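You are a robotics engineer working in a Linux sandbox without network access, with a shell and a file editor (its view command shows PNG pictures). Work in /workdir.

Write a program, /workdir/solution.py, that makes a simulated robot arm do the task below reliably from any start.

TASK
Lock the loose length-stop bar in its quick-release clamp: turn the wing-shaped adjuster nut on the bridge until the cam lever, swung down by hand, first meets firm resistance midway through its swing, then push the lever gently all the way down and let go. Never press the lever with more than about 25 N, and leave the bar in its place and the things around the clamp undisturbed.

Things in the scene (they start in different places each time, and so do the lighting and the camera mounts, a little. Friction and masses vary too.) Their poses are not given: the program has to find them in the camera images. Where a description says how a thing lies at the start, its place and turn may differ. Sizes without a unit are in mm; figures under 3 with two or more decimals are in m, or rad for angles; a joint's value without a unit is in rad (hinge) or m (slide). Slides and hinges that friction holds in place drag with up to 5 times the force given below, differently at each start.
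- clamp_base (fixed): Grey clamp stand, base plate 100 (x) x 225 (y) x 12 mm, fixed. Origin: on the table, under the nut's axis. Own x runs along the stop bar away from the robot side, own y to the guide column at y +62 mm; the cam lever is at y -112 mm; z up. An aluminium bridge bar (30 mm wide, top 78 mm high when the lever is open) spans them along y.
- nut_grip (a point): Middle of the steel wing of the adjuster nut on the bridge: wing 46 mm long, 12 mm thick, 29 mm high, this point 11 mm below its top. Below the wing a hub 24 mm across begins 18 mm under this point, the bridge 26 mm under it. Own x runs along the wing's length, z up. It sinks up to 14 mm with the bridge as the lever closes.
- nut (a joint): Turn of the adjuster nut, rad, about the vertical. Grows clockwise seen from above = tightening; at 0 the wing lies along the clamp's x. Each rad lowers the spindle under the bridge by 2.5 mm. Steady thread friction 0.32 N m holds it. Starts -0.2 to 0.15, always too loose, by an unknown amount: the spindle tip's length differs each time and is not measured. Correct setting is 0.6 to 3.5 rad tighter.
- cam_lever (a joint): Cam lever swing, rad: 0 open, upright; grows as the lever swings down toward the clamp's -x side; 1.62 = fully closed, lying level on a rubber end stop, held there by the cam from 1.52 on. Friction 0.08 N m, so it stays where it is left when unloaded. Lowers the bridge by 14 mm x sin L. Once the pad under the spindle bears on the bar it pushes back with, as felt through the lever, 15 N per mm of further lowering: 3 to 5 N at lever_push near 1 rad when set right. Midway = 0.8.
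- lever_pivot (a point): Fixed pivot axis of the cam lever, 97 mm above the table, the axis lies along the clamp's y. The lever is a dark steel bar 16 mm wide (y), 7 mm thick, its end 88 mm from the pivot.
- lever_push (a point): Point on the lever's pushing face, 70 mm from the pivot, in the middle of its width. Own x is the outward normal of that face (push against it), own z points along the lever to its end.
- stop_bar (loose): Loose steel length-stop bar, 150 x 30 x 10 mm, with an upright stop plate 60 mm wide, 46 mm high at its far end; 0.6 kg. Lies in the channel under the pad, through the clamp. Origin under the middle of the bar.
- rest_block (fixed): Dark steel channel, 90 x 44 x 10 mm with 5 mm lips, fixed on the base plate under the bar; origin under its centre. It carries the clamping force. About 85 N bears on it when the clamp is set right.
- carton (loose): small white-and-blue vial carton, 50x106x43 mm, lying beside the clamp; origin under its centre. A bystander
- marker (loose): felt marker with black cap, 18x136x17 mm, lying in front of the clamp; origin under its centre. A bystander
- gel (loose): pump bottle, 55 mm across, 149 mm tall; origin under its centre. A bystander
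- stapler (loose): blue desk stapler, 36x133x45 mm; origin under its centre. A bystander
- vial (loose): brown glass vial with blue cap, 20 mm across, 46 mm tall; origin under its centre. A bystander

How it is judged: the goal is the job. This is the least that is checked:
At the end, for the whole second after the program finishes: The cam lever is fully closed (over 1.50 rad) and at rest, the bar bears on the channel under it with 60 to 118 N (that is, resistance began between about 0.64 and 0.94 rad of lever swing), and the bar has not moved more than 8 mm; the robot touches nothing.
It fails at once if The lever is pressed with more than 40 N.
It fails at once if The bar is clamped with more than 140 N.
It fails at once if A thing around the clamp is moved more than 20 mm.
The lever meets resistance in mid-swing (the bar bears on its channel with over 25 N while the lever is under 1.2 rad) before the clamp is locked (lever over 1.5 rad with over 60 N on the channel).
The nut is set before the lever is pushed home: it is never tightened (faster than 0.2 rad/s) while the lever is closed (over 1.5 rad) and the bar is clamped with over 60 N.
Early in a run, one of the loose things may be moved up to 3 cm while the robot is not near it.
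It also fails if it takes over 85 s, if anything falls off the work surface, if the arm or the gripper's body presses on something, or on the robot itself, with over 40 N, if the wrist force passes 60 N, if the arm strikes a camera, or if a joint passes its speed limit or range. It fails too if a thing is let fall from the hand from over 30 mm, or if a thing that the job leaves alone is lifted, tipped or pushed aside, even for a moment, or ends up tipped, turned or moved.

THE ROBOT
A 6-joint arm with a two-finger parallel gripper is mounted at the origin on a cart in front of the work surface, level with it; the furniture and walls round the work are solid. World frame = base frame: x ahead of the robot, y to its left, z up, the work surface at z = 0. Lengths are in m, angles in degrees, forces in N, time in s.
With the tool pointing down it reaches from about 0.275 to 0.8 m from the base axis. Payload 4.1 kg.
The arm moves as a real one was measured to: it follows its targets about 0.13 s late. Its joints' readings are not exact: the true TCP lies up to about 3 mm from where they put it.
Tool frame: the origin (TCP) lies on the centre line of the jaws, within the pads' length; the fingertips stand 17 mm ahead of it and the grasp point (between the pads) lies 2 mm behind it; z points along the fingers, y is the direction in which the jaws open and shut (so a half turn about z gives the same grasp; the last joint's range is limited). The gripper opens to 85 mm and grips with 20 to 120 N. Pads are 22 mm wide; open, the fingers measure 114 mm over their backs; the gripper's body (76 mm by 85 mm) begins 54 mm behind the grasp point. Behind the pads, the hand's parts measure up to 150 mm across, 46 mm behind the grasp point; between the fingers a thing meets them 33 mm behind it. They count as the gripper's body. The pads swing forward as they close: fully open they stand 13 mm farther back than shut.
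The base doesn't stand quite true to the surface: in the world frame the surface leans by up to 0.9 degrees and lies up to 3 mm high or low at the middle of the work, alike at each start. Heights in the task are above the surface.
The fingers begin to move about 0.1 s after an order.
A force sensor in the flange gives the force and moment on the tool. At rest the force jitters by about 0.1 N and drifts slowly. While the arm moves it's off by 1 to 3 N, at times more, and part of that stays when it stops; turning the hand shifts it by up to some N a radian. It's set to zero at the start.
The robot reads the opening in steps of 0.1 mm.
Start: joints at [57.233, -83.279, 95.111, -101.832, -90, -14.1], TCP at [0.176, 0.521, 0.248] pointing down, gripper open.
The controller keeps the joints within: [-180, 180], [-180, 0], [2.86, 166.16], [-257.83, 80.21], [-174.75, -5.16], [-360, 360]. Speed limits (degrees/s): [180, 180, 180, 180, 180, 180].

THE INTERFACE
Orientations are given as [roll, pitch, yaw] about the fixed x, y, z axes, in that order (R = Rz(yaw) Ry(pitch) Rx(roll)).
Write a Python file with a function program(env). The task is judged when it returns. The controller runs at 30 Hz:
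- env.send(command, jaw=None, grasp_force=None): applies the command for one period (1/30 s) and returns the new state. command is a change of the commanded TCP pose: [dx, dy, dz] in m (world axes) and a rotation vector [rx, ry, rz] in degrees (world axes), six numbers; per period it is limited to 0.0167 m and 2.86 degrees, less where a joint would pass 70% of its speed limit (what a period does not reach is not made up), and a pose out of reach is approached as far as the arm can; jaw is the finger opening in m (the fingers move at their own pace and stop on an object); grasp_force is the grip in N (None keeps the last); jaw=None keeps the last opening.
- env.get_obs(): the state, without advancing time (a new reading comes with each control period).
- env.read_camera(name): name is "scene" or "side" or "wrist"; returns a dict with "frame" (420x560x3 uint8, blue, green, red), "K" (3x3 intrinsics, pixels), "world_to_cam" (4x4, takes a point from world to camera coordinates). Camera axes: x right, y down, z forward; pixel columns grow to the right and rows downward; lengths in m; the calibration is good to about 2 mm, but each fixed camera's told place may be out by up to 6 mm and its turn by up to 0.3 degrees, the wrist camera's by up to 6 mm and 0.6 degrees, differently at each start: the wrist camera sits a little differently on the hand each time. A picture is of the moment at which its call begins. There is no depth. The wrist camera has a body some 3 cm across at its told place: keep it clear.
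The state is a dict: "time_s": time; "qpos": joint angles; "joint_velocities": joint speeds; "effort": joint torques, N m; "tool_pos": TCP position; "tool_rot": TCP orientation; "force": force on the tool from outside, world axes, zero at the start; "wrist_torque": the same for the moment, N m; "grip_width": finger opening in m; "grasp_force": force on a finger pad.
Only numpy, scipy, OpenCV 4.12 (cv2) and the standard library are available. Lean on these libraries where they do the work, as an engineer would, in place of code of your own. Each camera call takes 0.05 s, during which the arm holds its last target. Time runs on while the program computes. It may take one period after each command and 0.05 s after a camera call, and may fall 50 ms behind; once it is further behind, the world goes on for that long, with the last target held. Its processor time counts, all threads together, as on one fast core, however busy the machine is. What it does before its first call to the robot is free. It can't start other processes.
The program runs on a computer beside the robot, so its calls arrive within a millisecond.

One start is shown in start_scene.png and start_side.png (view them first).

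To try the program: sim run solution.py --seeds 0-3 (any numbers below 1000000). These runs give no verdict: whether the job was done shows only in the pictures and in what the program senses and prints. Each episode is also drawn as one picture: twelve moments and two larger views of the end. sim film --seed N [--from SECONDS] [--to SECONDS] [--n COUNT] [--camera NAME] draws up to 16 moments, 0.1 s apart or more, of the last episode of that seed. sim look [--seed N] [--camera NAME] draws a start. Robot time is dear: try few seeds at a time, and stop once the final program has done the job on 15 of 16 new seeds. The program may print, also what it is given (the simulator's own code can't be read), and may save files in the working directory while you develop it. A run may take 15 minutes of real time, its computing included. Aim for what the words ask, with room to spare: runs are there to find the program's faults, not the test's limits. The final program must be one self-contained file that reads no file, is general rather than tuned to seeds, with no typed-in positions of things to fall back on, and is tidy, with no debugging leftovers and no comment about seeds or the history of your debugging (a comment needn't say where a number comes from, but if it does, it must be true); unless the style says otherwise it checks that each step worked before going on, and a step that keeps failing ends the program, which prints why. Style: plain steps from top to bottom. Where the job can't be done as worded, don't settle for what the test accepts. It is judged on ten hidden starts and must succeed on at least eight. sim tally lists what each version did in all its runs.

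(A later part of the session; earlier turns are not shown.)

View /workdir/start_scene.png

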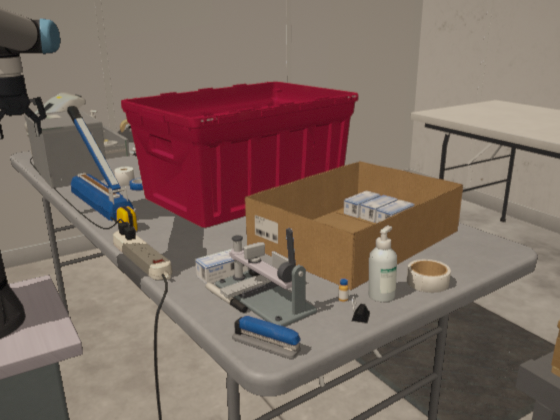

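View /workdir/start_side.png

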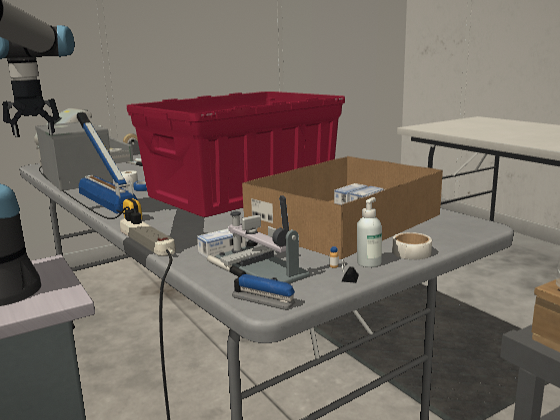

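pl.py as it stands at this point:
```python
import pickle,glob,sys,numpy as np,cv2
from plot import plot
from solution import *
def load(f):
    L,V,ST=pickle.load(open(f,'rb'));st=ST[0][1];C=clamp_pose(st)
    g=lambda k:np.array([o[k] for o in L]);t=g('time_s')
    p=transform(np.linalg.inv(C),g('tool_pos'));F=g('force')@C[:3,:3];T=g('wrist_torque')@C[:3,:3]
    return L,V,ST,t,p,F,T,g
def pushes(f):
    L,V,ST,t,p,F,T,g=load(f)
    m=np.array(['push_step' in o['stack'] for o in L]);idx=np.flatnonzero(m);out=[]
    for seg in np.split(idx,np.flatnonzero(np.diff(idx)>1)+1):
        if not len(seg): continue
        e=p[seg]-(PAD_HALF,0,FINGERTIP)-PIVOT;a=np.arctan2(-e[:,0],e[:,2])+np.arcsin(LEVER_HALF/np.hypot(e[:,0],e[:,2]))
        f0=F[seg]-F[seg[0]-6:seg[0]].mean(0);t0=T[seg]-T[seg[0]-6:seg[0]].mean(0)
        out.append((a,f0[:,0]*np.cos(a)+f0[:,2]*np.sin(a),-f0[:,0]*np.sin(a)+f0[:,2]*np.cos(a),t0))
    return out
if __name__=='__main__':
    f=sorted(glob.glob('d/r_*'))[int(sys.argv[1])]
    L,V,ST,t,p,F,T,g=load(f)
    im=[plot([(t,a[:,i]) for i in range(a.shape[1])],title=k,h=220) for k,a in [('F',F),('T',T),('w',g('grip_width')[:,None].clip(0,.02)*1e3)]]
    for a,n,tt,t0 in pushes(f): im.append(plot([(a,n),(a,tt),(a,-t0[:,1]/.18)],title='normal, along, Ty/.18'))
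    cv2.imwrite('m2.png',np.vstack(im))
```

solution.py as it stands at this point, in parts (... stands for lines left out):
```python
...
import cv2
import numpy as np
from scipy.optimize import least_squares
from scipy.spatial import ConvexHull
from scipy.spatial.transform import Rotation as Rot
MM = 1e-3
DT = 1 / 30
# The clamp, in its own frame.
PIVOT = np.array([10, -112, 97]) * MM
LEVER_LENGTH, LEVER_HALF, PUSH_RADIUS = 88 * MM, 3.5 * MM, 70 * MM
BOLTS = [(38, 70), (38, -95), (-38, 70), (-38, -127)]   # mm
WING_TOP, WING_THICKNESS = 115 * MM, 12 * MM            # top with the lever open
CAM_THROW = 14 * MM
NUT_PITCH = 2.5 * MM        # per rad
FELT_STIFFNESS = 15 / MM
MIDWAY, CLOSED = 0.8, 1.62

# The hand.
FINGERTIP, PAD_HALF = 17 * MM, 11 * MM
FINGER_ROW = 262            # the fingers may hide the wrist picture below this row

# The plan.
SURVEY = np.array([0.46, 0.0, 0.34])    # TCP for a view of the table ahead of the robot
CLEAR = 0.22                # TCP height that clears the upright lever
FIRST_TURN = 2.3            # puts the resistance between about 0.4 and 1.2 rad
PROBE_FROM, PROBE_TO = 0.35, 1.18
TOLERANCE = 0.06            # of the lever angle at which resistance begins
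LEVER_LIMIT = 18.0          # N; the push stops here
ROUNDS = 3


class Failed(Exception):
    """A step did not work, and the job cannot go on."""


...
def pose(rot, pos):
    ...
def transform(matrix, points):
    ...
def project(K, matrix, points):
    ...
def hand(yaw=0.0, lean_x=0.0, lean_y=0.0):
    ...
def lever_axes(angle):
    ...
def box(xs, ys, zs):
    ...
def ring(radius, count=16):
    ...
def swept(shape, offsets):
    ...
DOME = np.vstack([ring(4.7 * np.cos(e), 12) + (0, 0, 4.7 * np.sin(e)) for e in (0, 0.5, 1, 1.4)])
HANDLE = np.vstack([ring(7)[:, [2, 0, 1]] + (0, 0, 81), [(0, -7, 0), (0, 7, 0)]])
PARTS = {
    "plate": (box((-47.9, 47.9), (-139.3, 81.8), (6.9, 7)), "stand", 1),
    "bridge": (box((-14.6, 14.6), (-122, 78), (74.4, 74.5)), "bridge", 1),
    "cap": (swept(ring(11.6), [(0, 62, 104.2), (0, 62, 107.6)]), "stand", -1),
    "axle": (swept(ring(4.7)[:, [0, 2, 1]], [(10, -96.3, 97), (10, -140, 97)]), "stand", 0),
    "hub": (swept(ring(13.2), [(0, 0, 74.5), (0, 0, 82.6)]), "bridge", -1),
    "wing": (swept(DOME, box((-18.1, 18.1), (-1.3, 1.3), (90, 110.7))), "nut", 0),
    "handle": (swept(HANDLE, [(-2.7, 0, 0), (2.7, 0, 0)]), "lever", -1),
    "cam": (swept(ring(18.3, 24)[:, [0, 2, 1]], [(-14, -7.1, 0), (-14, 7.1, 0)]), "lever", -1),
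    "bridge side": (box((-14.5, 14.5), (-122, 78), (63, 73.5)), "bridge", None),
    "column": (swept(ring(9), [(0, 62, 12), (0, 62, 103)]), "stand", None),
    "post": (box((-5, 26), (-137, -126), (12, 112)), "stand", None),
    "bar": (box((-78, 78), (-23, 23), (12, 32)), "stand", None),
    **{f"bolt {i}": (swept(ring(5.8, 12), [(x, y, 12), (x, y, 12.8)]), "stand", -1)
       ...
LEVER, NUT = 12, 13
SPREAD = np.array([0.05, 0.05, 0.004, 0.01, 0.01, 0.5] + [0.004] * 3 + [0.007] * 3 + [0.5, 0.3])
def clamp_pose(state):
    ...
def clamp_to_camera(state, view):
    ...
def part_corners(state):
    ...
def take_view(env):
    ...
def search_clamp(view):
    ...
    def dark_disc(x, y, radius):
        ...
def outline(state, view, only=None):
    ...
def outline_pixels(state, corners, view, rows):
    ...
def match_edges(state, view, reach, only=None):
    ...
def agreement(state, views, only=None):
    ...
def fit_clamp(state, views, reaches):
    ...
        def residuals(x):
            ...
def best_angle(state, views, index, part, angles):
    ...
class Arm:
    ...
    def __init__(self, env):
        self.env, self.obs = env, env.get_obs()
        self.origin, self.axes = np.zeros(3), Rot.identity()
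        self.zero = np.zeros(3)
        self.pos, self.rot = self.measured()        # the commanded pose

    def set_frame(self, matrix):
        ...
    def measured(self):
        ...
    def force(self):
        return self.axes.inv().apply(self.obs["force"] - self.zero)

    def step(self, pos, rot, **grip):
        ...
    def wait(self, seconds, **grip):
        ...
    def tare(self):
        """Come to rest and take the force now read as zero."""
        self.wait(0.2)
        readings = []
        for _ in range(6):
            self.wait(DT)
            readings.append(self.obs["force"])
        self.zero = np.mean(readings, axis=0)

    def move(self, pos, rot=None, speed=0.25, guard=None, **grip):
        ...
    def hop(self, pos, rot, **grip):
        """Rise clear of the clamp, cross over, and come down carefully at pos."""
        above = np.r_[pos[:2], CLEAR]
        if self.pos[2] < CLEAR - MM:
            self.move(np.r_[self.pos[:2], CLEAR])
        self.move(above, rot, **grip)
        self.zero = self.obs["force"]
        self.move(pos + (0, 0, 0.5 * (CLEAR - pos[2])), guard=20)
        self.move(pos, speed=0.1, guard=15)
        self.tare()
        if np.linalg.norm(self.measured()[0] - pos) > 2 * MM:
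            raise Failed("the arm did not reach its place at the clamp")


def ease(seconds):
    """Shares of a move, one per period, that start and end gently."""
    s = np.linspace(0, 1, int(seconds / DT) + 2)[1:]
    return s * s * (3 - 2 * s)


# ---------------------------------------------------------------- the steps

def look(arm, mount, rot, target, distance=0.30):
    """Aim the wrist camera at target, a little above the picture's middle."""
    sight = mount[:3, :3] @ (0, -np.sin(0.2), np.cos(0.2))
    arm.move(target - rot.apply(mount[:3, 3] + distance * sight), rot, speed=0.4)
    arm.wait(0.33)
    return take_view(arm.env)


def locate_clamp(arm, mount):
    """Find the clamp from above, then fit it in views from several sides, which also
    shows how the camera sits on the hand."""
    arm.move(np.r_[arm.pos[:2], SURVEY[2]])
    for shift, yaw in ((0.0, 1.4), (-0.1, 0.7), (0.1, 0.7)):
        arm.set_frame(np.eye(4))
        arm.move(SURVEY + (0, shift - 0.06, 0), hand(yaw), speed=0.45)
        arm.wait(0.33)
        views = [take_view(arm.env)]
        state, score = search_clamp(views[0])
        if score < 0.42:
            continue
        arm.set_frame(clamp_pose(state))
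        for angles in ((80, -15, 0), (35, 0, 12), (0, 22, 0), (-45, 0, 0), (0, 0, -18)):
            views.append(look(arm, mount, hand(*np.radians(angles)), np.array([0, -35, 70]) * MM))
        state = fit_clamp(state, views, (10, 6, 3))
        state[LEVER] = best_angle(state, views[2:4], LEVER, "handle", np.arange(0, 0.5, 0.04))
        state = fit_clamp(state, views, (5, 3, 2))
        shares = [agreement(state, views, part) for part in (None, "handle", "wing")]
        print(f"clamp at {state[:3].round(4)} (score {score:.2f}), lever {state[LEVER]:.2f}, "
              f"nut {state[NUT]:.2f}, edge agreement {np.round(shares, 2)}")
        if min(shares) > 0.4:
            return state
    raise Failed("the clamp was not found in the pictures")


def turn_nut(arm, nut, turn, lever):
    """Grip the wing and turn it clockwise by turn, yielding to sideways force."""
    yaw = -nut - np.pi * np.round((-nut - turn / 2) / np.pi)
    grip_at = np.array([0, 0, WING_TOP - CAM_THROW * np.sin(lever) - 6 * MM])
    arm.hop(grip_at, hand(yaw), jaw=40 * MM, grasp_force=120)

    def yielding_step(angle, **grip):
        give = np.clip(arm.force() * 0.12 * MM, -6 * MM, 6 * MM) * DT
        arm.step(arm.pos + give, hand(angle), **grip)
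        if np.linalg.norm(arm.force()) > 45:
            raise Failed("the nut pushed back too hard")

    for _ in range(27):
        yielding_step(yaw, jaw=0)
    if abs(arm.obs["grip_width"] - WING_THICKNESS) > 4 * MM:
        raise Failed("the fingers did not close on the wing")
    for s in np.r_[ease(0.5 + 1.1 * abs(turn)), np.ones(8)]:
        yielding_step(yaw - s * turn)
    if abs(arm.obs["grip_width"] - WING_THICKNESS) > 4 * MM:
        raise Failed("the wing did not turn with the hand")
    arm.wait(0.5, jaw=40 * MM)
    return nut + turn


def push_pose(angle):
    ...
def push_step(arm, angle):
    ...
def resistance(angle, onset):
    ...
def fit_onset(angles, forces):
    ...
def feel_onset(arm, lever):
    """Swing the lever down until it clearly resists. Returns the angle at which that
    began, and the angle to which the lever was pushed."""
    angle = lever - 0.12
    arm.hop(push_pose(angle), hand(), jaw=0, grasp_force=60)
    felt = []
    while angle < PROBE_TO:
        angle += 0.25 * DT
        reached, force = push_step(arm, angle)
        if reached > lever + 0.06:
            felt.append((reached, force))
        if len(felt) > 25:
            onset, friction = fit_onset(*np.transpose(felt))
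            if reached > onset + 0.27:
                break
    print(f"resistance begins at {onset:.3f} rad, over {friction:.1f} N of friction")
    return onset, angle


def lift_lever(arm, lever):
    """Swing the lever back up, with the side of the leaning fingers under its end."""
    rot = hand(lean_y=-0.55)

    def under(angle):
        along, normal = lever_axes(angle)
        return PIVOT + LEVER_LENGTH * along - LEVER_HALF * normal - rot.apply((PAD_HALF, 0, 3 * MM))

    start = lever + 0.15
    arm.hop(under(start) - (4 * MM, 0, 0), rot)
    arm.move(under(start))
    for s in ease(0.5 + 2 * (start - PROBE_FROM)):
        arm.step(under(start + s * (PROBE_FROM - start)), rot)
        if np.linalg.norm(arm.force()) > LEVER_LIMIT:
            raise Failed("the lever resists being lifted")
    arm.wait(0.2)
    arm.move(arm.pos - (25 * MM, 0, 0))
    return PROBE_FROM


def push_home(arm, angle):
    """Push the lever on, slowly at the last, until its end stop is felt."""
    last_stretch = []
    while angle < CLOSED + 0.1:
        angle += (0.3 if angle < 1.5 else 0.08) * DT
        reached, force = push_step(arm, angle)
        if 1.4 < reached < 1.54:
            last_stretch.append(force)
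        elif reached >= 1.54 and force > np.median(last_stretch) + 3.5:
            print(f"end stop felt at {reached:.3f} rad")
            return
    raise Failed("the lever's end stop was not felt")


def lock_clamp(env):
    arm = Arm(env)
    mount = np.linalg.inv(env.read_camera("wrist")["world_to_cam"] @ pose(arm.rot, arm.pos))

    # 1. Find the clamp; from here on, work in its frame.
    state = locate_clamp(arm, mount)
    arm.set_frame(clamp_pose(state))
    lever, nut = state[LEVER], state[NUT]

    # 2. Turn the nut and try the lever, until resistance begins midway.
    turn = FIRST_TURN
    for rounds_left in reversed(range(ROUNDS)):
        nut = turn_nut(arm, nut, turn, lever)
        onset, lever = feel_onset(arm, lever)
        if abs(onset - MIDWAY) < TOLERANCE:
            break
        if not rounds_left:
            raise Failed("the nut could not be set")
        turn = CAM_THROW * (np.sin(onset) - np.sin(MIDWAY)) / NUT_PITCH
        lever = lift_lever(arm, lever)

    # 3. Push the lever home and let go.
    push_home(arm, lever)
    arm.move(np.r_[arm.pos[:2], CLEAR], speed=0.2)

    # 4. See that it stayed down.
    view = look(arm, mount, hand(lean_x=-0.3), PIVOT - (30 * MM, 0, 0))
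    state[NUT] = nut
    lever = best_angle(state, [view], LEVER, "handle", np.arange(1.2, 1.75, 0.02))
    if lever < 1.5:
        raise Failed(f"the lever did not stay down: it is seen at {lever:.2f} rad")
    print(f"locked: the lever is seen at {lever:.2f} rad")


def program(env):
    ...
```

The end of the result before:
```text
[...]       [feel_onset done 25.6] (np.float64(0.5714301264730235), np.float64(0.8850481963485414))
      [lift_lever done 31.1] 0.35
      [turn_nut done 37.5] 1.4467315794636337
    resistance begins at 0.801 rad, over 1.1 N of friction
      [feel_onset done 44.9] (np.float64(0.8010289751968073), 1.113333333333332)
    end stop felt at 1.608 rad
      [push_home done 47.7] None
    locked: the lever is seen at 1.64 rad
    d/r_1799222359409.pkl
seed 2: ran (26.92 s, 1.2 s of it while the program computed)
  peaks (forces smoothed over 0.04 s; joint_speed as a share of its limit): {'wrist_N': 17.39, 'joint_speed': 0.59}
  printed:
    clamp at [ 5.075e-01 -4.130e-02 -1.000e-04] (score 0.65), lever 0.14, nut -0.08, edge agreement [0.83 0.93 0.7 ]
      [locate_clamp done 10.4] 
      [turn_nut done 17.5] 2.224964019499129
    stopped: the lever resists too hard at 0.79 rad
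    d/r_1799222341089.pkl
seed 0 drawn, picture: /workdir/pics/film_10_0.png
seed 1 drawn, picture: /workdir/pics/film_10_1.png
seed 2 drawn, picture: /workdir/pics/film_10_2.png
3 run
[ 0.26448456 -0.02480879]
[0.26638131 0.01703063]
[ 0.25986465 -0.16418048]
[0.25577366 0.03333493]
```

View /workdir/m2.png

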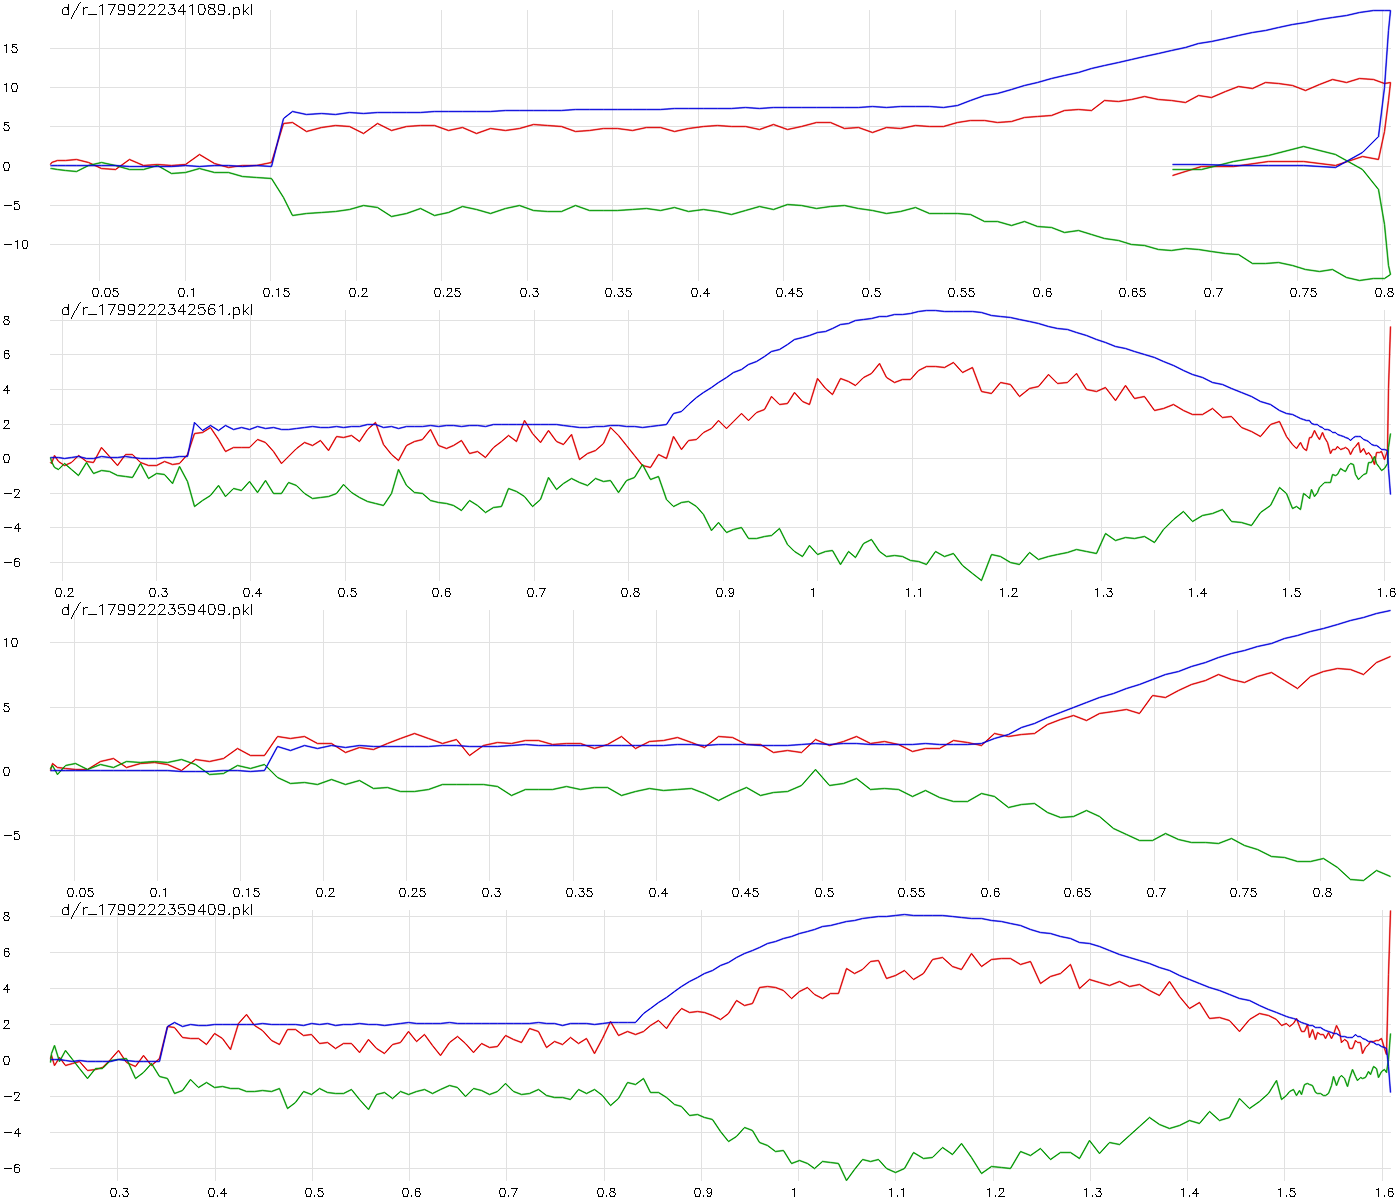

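```bash
cd /workdir; python3 - <<'E'
s=open('solution.py').read()
def rep(a,b):
    global s
    assert s.count(a)==1,a
    s=s.replace(a,b)
rep("FELT_STIFFNESS = 15 / MM\n","")
rep("FINGERTIP, PAD_HALF = 17 * MM, 11 * MM\n","FINGERTIP, PAD_HALF = 17 * MM, 11 * MM\nPAD_FRICTION = 1.1          # roughly; it only shapes the expected moment\n")
a=s.index("SURVEY = ");b=s.index("ROUNDS = 3")
s=s[:a]+'''SURVEYS = [((0.46, -0.06, 0.34), 1.4),      # TCP and yaw for wide views of the table
           ((0.44, -0.16, 0.34), 0.7),
           ((0.42, 0.04, 0.36), 0.7)]
CLEAR = 0.22                # TCP height that clears the upright lever
FIRST_TURN = 2.15           # near the middle of the 0.6 to 3.5 rad that the nut may need
PROBE_FROM, PROBE_TO = 0.35, 1.2
TOLERANCE = 0.05            # of the lever angle at which resistance begins
TOUCH, FIRM = 0.15, 0.7     # rises of the wrist moment, N m: just felt, and firm
LEVER_LIMIT = 22.0          # N; any push on the lever stops here
'''+s[b:]
rep("        self.zero = np.zeros(3)\n","        self.zero_force, self.zero_moment = np.zeros(3), np.zeros(3)\n")
rep('''self.obs["force"] - self.zero)
''','''self.obs["force"] - self.zero_force)

    def moment(self):
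        return self.axes.inv().apply(self.obs["wrist_torque"] - self.zero_moment)
''')
rep("take the force now read as zero","take the force and moment now read as zero")
rep('''readings.append(self.obs["force"])
        self.zero = np''','''readings.append((self.obs["force"], self.obs["wrist_torque"]))
        self.zero_force, self.zero_moment = np''')
rep('self.zero = self.obs["force"]','self.zero_force = self.obs["force"]')
rep("distance=0.30","distance=0.32")
rep('''    arm.move(np.r_[arm.pos[:2], SURVEY[2]])
    for shift, yaw in ((0.0, 1.4), (-0.1, 0.7), (0.1, 0.7)):
        arm.set_frame(np.eye(4))
        arm.move(SURVEY + (0, shift - 0.06, 0), hand(yaw), speed=0.45)
''','''    arm.move(arm.pos + (0, 0, 0.09))
    for pos, yaw in SURVEYS:
        arm.set_frame(np.eye(4))
        arm.move(pos, hand(yaw), speed=0.45)
''')
rep('''print(f"clamp at {state[:3].round(4)} (score {score:.2f}), lever {state[LEVER]:.2f}, "
              f"nut {state[NUT]:.2f}, edge agreement {np.round(shares, 2)}")''','''print(f"clamp at x {state[0]:.3f}, y {state[1]:.3f}, turned {state[5]:.2f}; lever "
              f"{state[LEVER]:.2f}, nut {state[NUT]:.2f}; match {score:.2f}, edges {min(shares):.2f}")''')
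a=s.index("    for _ in range(27):");b=s.index("def lift_lever")
s=s[:a]+'''    def on_wing():
        return abs(arm.obs["grip_width"] - WING_THICKNESS) < 5 * MM

    try:
        for _ in range(20):
            yielding_step(yaw, jaw=0)
        if not on_wing():
            raise Failed("the fingers did not close on the wing")
        for s in np.r_[ease(0.5 + 1.1 * abs(turn)), np.ones(8)]:
            yielding_step(yaw - s * turn)
        if not on_wing():
            raise Failed("the wing did not turn with the hand")
    finally:
        arm.wait(0.4, jaw=40 * MM)
    return nut + turn


def push_radius(angle):
    """The fingertips slide outward along the lever as it swings. Their friction then adds
    to the level part of the push, which the wrist moment shows with little noise."""
    return PUSH_RADIUS + 9 * MM * (angle - MIDWAY)


def push_pose(angle):
    """The TCP that puts the edge of the shut fingertips on the lever's pushing face."""
    along, normal = lever_axes(angle)
    return PIVOT + push_radius(angle) * along + LEVER_HALF * normal + (PAD_HALF, 0, FINGERTIP)


def push_step(arm, angle):
    """One period of pushing toward angle; returns the angle that the fingertips are at."""
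    arm.step(push_pose(angle), hand())
    x, _, z = arm.measured()[0] - (PAD_HALF, 0, FINGERTIP) - PIVOT
    reached = np.arctan2(-x, z) + np.arcsin(LEVER_HALF / np.hypot(x, z))
    if np.linalg.norm(arm.force()) > LEVER_LIMIT:
        arm.move(push_pose(reached - 0.15))
        raise Failed(f"the lever resists too hard at {reached:.2f} rad")
    return reached


def fit_onset(angles, moments):
    """Explain the wrist moments as the lever's steady friction plus the cam's resistance
    from some onset on. Returns that onset, and the moment that the cam adds by the end."""
    gain = (np.cos(angles) + PAD_FRICTION * np.sin(angles)) / push_radius(angles)
    torques = moments / gain
    onsets = np.arange(angles[0], angles[-2], 0.004)
    cam = np.maximum(np.sin(angles) - np.sin(onsets[:, None]), 0) * np.cos(angles)
    centred = cam - cam.mean(axis=1, keepdims=True)
    stiffness = centred @ torques / (centred ** 2).sum(axis=1)
    best = (torques - stiffness[:, None] * cam).var(axis=1).argmin()
    return onsets[best], stiffness[best] * cam[best, -1] * gain[-1]


def feel_onset(arm, lever):
    """Swing the lever down until it resists firmly. Returns the angle at which that began
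    (PROBE_TO if it never did), and the angle to which the lever was pushed."""
    angle = lever - 0.1
    arm.hop(push_pose(angle), hand(), jaw=0, grasp_force=60)
    while -arm.moment()[1] < TOUCH:
        angle += 0.25 * DT
        if push_step(arm, angle) > lever + 0.15:
            raise Failed("the lever was not where it should be")
    felt, touched, onset, rise = [], angle, PROBE_TO, 0.0
    while angle < PROBE_TO and rise < FIRM:
        angle += 0.25 * DT
        reached = push_step(arm, angle)
        if reached > touched:
            felt.append((reached, -arm.moment()[1]))
        if len(felt) > 8:
            onset, rise = fit_onset(*np.transpose(felt))
    if rise < TOUCH:
        print(f"no resistance up to {PROBE_TO} rad")
        return PROBE_TO, angle
    print(f"resistance begins at {onset:.3f} rad")
    return onset, angle


'''+s[b:]
rep('''        reached, force = push_step(arm, angle)
        if 1.4 < reached < 1.54:
            last_stretch.append(force)
        elif reached >= 1.54 and''','''        reached = push_step(arm, angle)
        force = arm.force() @ lever_axes(reached)[1]
        if 1.45 < reached < 1.56:
            last_stretch.append(force)
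        elif reached >= 1.56 and''')
rep("np.median(last_stretch) + 3.5","np.median(last_stretch) + 3")
rep("np.arange(1.2, 1.75, 0.02)","np.arange(0.8, 1.7, 0.02)")
open('solution.py','w').write(s)
E
cat > pp.py <<'E'
from pl import *
im=[]
for f in sorted(glob.glob('d/r_*'))[-int(sys.argv[1]):]:
    L,V,ST,t,p,F,T,g=load(f)
    P=pushes(f); 
    if P: im.append(plot([(a,-t0[:,1]/.26) for a,n,tt,t0 in P],title=f,w=700,h=230))
    def pk(name):
        m=np.array([name in o['stack'] and 'hop' not in o['stack'] for o in L]);i=np.flatnonzero(m)
        if not len(i): return 0,0,0
        segs=np.split(i,np.flatnonzero(np.diff(i)>1)+1)
        return [max(v) for v in zip(*[(np.linalg.norm(F[s]-F[s[0]-1],axis=1).max(),abs(T[s,2]-T[s[0]-1,2]).max(),g('grip_width')[s[-16]]*1e3 if len(s)>16 else 0) for s in segs])]
    print(f,'nut F,Tz,w',np.round(pk('yielding_step'),1),'lift',round(pk('lift_lever')[0],1),'push',round(pk('push_step')[0],1),'touch',[round(a[np.argmax(-t0[:,1]>.15)],3) for a,n,tt,t0 in P],'seen',round(ST[0][1][12],3))
if len(im)%2: im.append(im[0]*0+255)
cv2.imwrite('m2.png',np.vstack([np.hstack(im[i:i+2]) for i in range(0,len(im),2)]))
E
cat solution.py hook.txt > dev.py; sim run dev.py --seeds 2-7 | grep -v done; python3 pp.py 6
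```

View /workdir/m2.png

```text
seed 2: ran (48.57 s, 1.4 s of it while the program computed)
  peaks (forces smoothed over 0.04 s; joint_speed as a share of its limit): {'wrist_N': 14.13, 'joint_speed': 0.59}
  printed:
    clamp at x 0.508, y -0.041, turned -0.20; lever 0.14, nut -0.08; match 0.65, edges 0.72
    resistance begins at 0.578 rad
    resistance begins at 0.794 rad
    end stop felt at 1.607 rad
    locked: the lever is seen at 1.62 rad
    d/r_1799222467574.pkl
seed 3: ran (49.68 s, 1.42 s of it while the program computed)
  peaks (forces smoothed over 0.04 s; joint_speed as a share of its limit): {'wrist_N': 12.82, 'joint_speed': 0.55}
  printed:
    clamp at x 0.501, y -0.045, turned 0.09; lever 0.14, nut -0.15; match 0.55, edges 0.72
    resistance begins at 0.968 rad
    resistance begins at 0.815 rad
    end stop felt at 1.603 rad
    locked: the lever is seen at 1.64 rad
    d/r_1799222470035.pkl
seed 4: ran (31.36 s, 1.39 s of it while the program computed)
  peaks (forces smoothed over 0.04 s; joint_speed as a share of its limit): {'wrist_N': 12.28, 'joint_speed': 0.54}
  printed:
    clamp at x 0.505, y -0.129, turned 0.22; lever 0.11, nut -0.17; match 0.59, edges 0.74
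    resistance begins at 0.755 rad
    end stop felt at 1.608 rad
    locked: the lever is seen at 1.64 rad
    d/r_1799222457995.pkl
seed 5: ran (48.66 s, 1.39 s of it while the program computed)
  peaks (forces smoothed over 0.04 s; joint_speed as a share of its limit): {'wrist_N': 14.76, 'joint_speed': 0.57}
  printed:
    clamp at x 0.505, y -0.062, turned -0.12; lever 0.06, nut 0.04; match 0.63, edges 0.84
    resistance begins at 0.583 rad
    resistance begins at 0.794 rad
    end stop felt at 1.607 rad
    locked: the lever is seen at 1.62 rad
    d/r_1799222468680.pkl
seed 6: ran (32.12 s, 1.36 s of it while the program computed)
  peaks (forces smoothed over 0.04 s; joint_speed as a share of its limit): {'wrist_N': 15.52, 'joint_speed': 0.55}
  printed:
    clamp at x 0.499, y -0.130, turned -0.10; lever 0.03, nut 0.06; match 0.75, edges 0.84
    resistance begins at 0.764 rad
    end stop felt at 1.611 rad
    locked: the lever is seen at 1.64 rad
    d/r_1799222485816.pkl
seed 7: ran (49.23 s, 1.37 s of it while the program computed)
  peaks (forces smoothed over 0.04 s; joint_speed as a share of its limit): {'wrist_N': 11.74, 'joint_speed': 0.55}
  printed:
    clamp at x 0.519, y -0.079, turned 0.00; lever 0.10, nut -0.18; match 0.74, edges 0.80
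    resistance begins at 0.915 rad
    resistance begins at 0.807 rad
    end stop felt at 1.601 rad
    locked: the lever is seen at 1.64 rad
    d/r_1799222504797.pkl
seed 2 drawn, picture: /workdir/pics/film_16_2.png
seed 3 drawn, picture: /workdir/pics/film_16_3.png
seed 4 drawn, picture: /workdir/pics/film_16_4.png
seed 5 drawn, picture: /workdir/pics/film_16_5.png
seed 6 drawn, picture: /workdir/pics/film_16_6.png
seed 7 drawn, picture: /workdir/pics/film_16_7.png
6 run
d/r_1799222457995.pkl nut F,Tz,w [9.3 0.3 9.8] lift 0 push 14.4 touch [np.float64(0.119)] seen 0.108
d/r_1799222467574.pkl nut F,Tz,w [14.   0.4  9.9] lift 7.2 push 15.0 touch [np.float64(0.153), np.float64(0.346)] seen 0.14
d/r_1799222468680.pkl nut F,Tz,w [15.   0.4  9.8] lift 8.0 push 15.5 touch [np.float64(0.075), np.float64(0.346)] seen 0.065
d/r_1799222470035.pkl nut F,Tz,w [13.8  0.3  9.9] lift 5.9 push 13.1 touch [np.float64(0.154), np.float64(0.346)] seen 0.141
d/r_1799222485816.pkl nut F,Tz,w [7.3 0.4 9.8] lift 0 push 16.1 touch [np.float64(0.033)] seen 0.03
d/r_1799222504797.pkl nut F,Tz,w [11.   0.3  9.9] lift 6.1 push 13.1 touch [np.float64(0.107), np.float64(0.346)] seen 0.096
```

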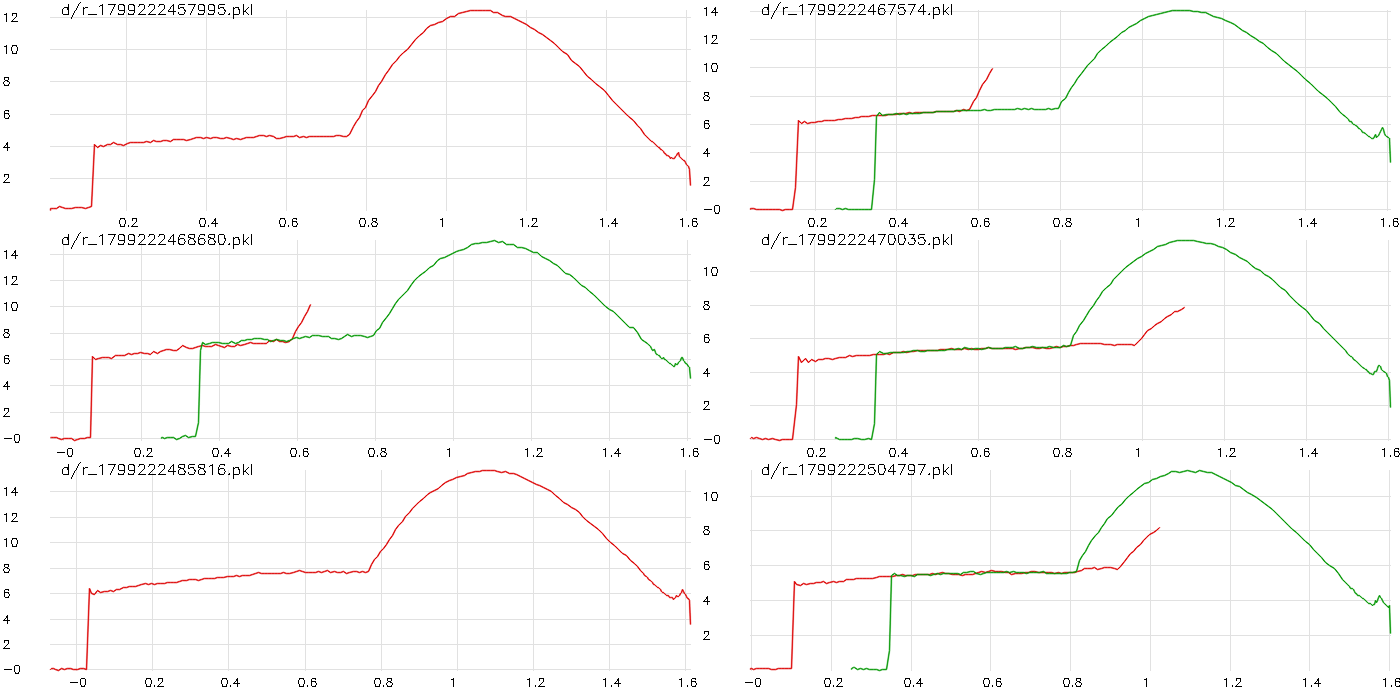

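```bash
cd /workdir; python3 - <<'E'
s=open('solution.py').read()
def rep(a,b):
    global s
    assert s.count(a)==1,a
    s=s.replace(a,b)
rep("np.transpose(felt))","np.transpose(felt[-40:]))")
rep('''        return PROBE_TO, angle
''','''        return PROBE_TO, angle
    if rise < FIRM:         # only a late onset, where the cam is flat, resists weakly
        onset = max(onset, 1.0)
''')
open('solution.py','w').write(s)
E
cat solution.py hook.txt > dev.py; sim run dev.py --seeds 100-107 | grep -v -e done -e drawn -e printed; python3 pp.py 8
```

View /workdir/m2.png

```text
seed 100: ran (47.79 s, 1.39 s of it while the program computed)
  peaks (forces smoothed over 0.04 s; joint_speed as a share of its limit): {'wrist_N': 9.05, 'joint_speed': 0.53}
    clamp at x 0.509, y -0.116, turned 0.16; lever 0.27, nut 0.11; match 0.71, edges 0.72
    resistance begins at 0.591 rad
    resistance begins at 0.800 rad
    end stop felt at 1.611 rad
    locked: the lever is seen at 1.64 rad
    d/r_1799222566595.pkl
seed 101: ran (48.11 s, 1.38 s of it while the program computed)
  peaks (forces smoothed over 0.04 s; joint_speed as a share of its limit): {'wrist_N': 14.66, 'joint_speed': 0.55}
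    clamp at x 0.512, y -0.055, turned 0.09; lever 0.20, nut 0.09; match 0.74, edges 0.82
    resistance begins at 0.599 rad
    resistance begins at 0.798 rad
    end stop felt at 1.609 rad
    locked: the lever is seen at 1.62 rad
    d/r_1799222567127.pkl
seed 102: ran (49.75 s, 1.38 s of it while the program computed)
  peaks (forces smoothed over 0.04 s; joint_speed as a share of its limit): {'wrist_N': 12.14, 'joint_speed': 0.54}
    clamp at x 0.516, y -0.038, turned 0.17; lever 0.00, nut -0.02; match 0.71, edges 0.75
    resistance begins at 0.933 rad
    resistance begins at 0.809 rad
    end stop felt at 1.611 rad
    locked: the lever is seen at 1.66 rad
    d/r_1799222568193.pkl
seed 103: ran (49.36 s, 1.39 s of it while the program computed)
  peaks (forces smoothed over 0.04 s; joint_speed as a share of its limit): {'wrist_N': 8.2, 'joint_speed': 0.53}
    clamp at x 0.500, y -0.191, turned 0.18; lever 0.05, nut -0.12; match 0.67, edges 0.77
    resistance begins at 0.889 rad
    resistance begins at 0.808 rad
    end stop felt at 1.607 rad
    locked: the lever is seen at 1.62 rad
    d/r_1799222570110.pkl
seed 104: ran (31.97 s, 1.37 s of it while the program computed)
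  peaks (forces smoothed over 0.04 s; joint_speed as a share of its limit): {'wrist_N': 14.01, 'joint_speed': 0.56}
    clamp at x 0.515, y -0.100, turned -0.07; lever 0.05, nut 0.14; match 0.73, edges 0.78
    resistance begins at 0.772 rad
    end stop felt at 1.610 rad
    locked: the lever is seen at 1.64 rad
    d/r_1799222592245.pkl
seed 105: ran (48.58 s, 1.38 s of it while the program computed)
  peaks (forces smoothed over 0.04 s; joint_speed as a share of its limit): {'wrist_N': 14.19, 'joint_speed': 0.55}
    clamp at x 0.527, y -0.089, turned 0.03; lever 0.14, nut -0.18; match 0.62, edges 0.81
    resistance begins at 0.618 rad
    resistance begins at 0.795 rad
    end stop felt at 1.606 rad
    locked: the lever is seen at 1.64 rad
    d/r_1799222603605.pkl
seed 106: ran (48.62 s, 1.38 s of it while the program computed)
  peaks (forces smoothed over 0.04 s; joint_speed as a share of its limit): {'wrist_N': 13.29, 'joint_speed': 0.56}
    clamp at x 0.517, y -0.009, turned 0.06; lever 0.06, nut 0.09; match 0.68, edges 0.78
    resistance begins at 0.664 rad
    resistance begins at 0.800 rad
    end stop felt at 1.611 rad
    locked: the lever is seen at 1.64 rad
    d/r_1799222605454.pkl
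seed 107: ran (48.98 s, 1.38 s of it while the program computed)
  peaks (forces smoothed over 0.04 s; joint_speed as a share of its limit): {'wrist_N': 14.2, 'joint_speed': 0.62}
    clamp at x 0.477, y -0.112, turned -0.44; lever 0.05, nut -0.11; match 0.73, edges 0.84
    resistance begins at 0.604 rad
    resistance begins at 0.796 rad
    end stop felt at 1.616 rad
    locked: the lever is seen at 1.64 rad
    d/r_1799222607711.pkl
8 run
d/r_1799222566595.pkl nut F,Tz,w [9.3 0.3 9.8] lift 3.5 push 10.3 touch [np.float64(0.303), np.float64(0.361)] seen 0.274
d/r_1799222567127.pkl nut F,Tz,w [13.6  0.5  9.8] lift 7.9 push 15.5 touch [np.float64(0.215), np.float64(0.352)] seen 0.195
d/r_1799222568193.pkl nut F,Tz,w [8.  0.3 9.8] lift 6.8 push 12.7 touch [np.float64(0.006), np.float64(0.352)] seen 0.002
d/r_1799222570110.pkl nut F,Tz,w [11.9  0.3  9.8] lift 3.6 push 8.7 touch [np.float64(0.07), np.float64(0.354)] seen 0.05
d/r_1799222592245.pkl nut F,Tz,w [6.2 0.4 9.8] lift 0 push 14.8 touch [np.float64(0.055)] seen 0.051
d/r_1799222603605.pkl nut F,Tz,w [8.1 0.6 9.8] lift 6.4 push 15.2 touch [np.float64(0.156), np.float64(0.351)] seen 0.143
d/r_1799222605454.pkl nut F,Tz,w [9.  0.4 9.8] lift 5.5 push 12.9 touch [np.float64(0.059), np.float64(0.346)] seen 0.055
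d/r_1799222607711.pkl nut F,Tz,w [11.3  0.5  9.8] lift 6.0 push 15.4 touch [np.float64(0.057), np.float64(0.346)] seen 0.053
```

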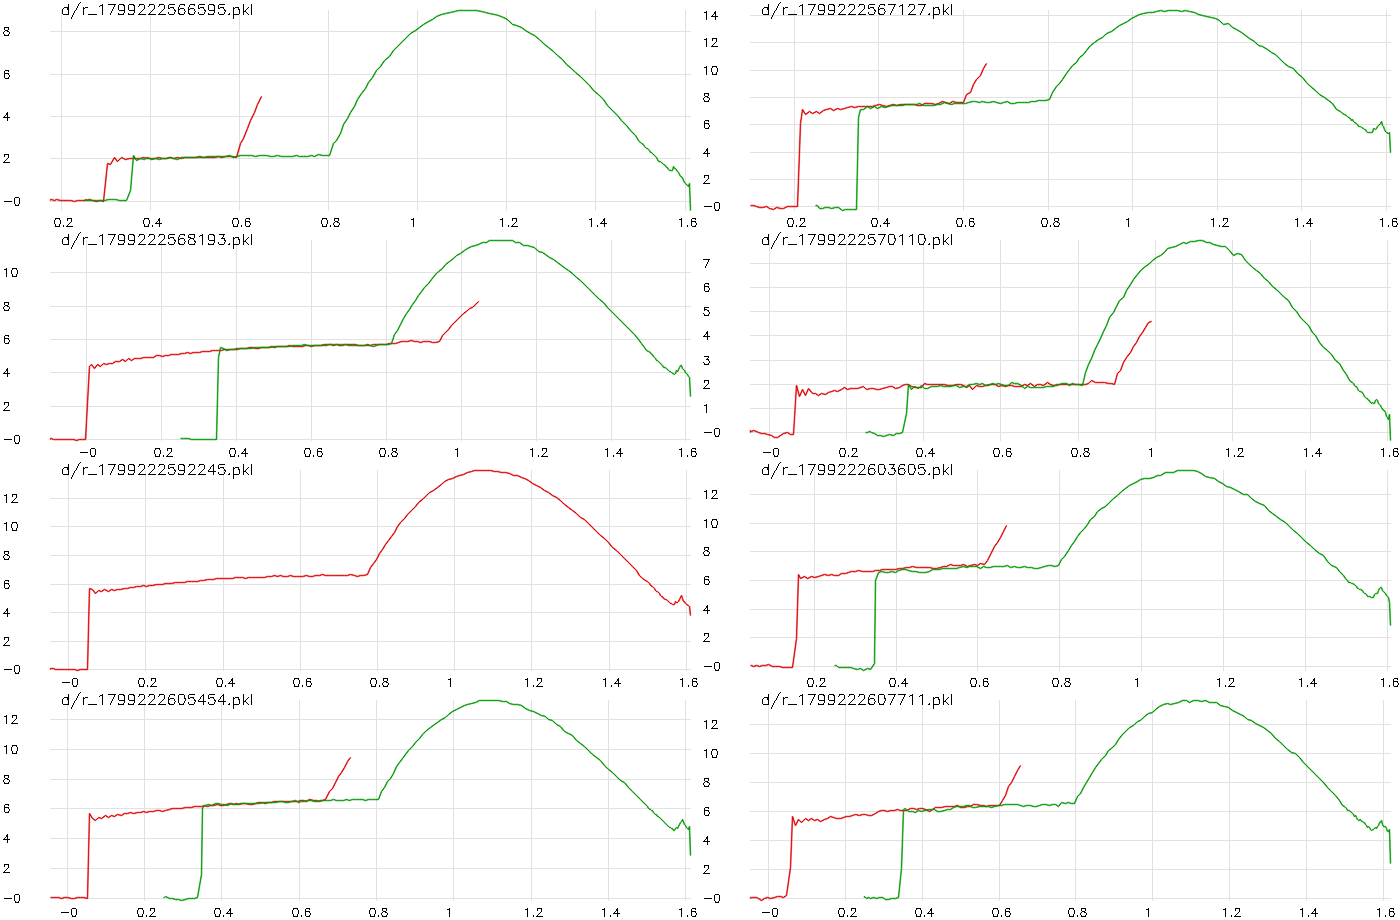

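```bash
cd /workdir; cat > ba.py <<'E'
from pl import *
im=[]
for f in sorted(glob.glob('d/r_*'))[-int(sys.argv[1]):]:
    L,V,ST=pickle.load(open(f,'rb'));st=ST[0][1];row=[]
    for v in (V[4],V[-1]):
        H=v['K']@clamp_to_camera(st,v)[:3]@np.array([[0,-.001,.13],[-.001,0,.11],[0,0,.032],[0,0,1]])
        a=cv2.warpPerspective(v['frame'],H,(250,260),flags=cv2.INTER_CUBIC|cv2.WARP_INVERSE_MAP)
        cv2.rectangle(a,(95,55),(125,205),(0,0,255),1);row.append(a)
    im.append(np.hstack(row))
cv2.imwrite('m.png',np.vstack([np.hstack(im[i:i+4]) for i in range(0,len(im),4)]))
E
python3 ba.py 8
(sed 's/^FIRST_TURN = 2.15/FIRST_TURN = 1.42/' solution.py; cat hook.txt) > x1.py; (sed 's/^FIRST_TURN = 2.15/FIRST_TURN = 2.78/' solution.py; cat hook.txt) > x2.py
sim run x1.py --seeds 3 | grep -v -e drawn -e printed;sim run x1.py --seeds 102 | grep -v -e drawn -e printed -e done; sim run x2.py --seeds 101 | grep -v -e done -e drawn -e printed; python3 pp.py 3
```

View /workdir/m.png

View /workdir/m2.png

```text
seed 3: ran (49.97 s, 1.4 s of it while the program computed)
  peaks (forces smoothed over 0.04 s; joint_speed as a share of its limit): {'wrist_N': 11.21, 'joint_speed': 0.55}
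    clamp at x 0.501, y -0.045, turned 0.09; lever 0.14, nut -0.15; match 0.55, edges 0.72
      [locate_clamp done 10.4] 
      [turn_nut done 16.2] 1.2664410226727534
    no resistance up to 1.2 rad
      [feel_onset done 24.2] (1.2, np.float64(1.2079418991509705))
      [lift_lever done 30.6] 0.35
      [turn_nut done 38.1] 2.4686657950518933
    resistance begins at 0.843 rad
      [feel_onset done 43.7] (np.float64(0.8432737321032746), 0.9666666666666657)
    end stop felt at 1.603 rad
      [push_home done 46.9] None
    locked: the lever is seen at 1.62 rad
    d/r_1799222670816.pkl
1 run
seed 102: ran (50.5 s, 1.37 s of it while the program computed)
  peaks (forces smoothed over 0.04 s; joint_speed as a share of its limit): {'wrist_N': 12.56, 'joint_speed': 0.54}
    clamp at x 0.516, y -0.038, turned 0.17; lever 0.00, nut -0.02; match 0.71, edges 0.75
    no resistance up to 1.2 rad
    resistance begins at 0.809 rad
    end stop felt at 1.611 rad
    locked: the lever is seen at 1.66 rad
    d/r_1799222711713.pkl
1 run
seed 101: ran (48.93 s, 1.37 s of it while the program computed)
  peaks (forces smoothed over 0.04 s; joint_speed as a share of its limit): {'wrist_N': 14.67, 'joint_speed': 0.55}
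    clamp at x 0.512, y -0.055, turned 0.09; lever 0.20, nut 0.09; match 0.74, edges 0.82
    resistance begins at 0.468 rad
    resistance begins at 0.798 rad
    end stop felt at 1.608 rad
    locked: the lever is seen at 1.62 rad
    d/r_1799222746609.pkl
1 run
d/r_1799222670816.pkl nut F,Tz,w [10.   0.3  9.9] lift 5.2 push 12.4 touch [np.float64(0.154), np.float64(0.346)] seen 0.141
d/r_1799222711713.pkl nut F,Tz,w [7.6 0.3 9.8] lift 6.4 push 12.4 touch [np.float64(0.006), np.float64(0.351)] seen 0.002
d/r_1799222746609.pkl nut F,Tz,w [9.6 0.6 9.8] lift 6.9 push 16.1 touch [np.float64(0.215), np.float64(0.351)] seen 0.195
```

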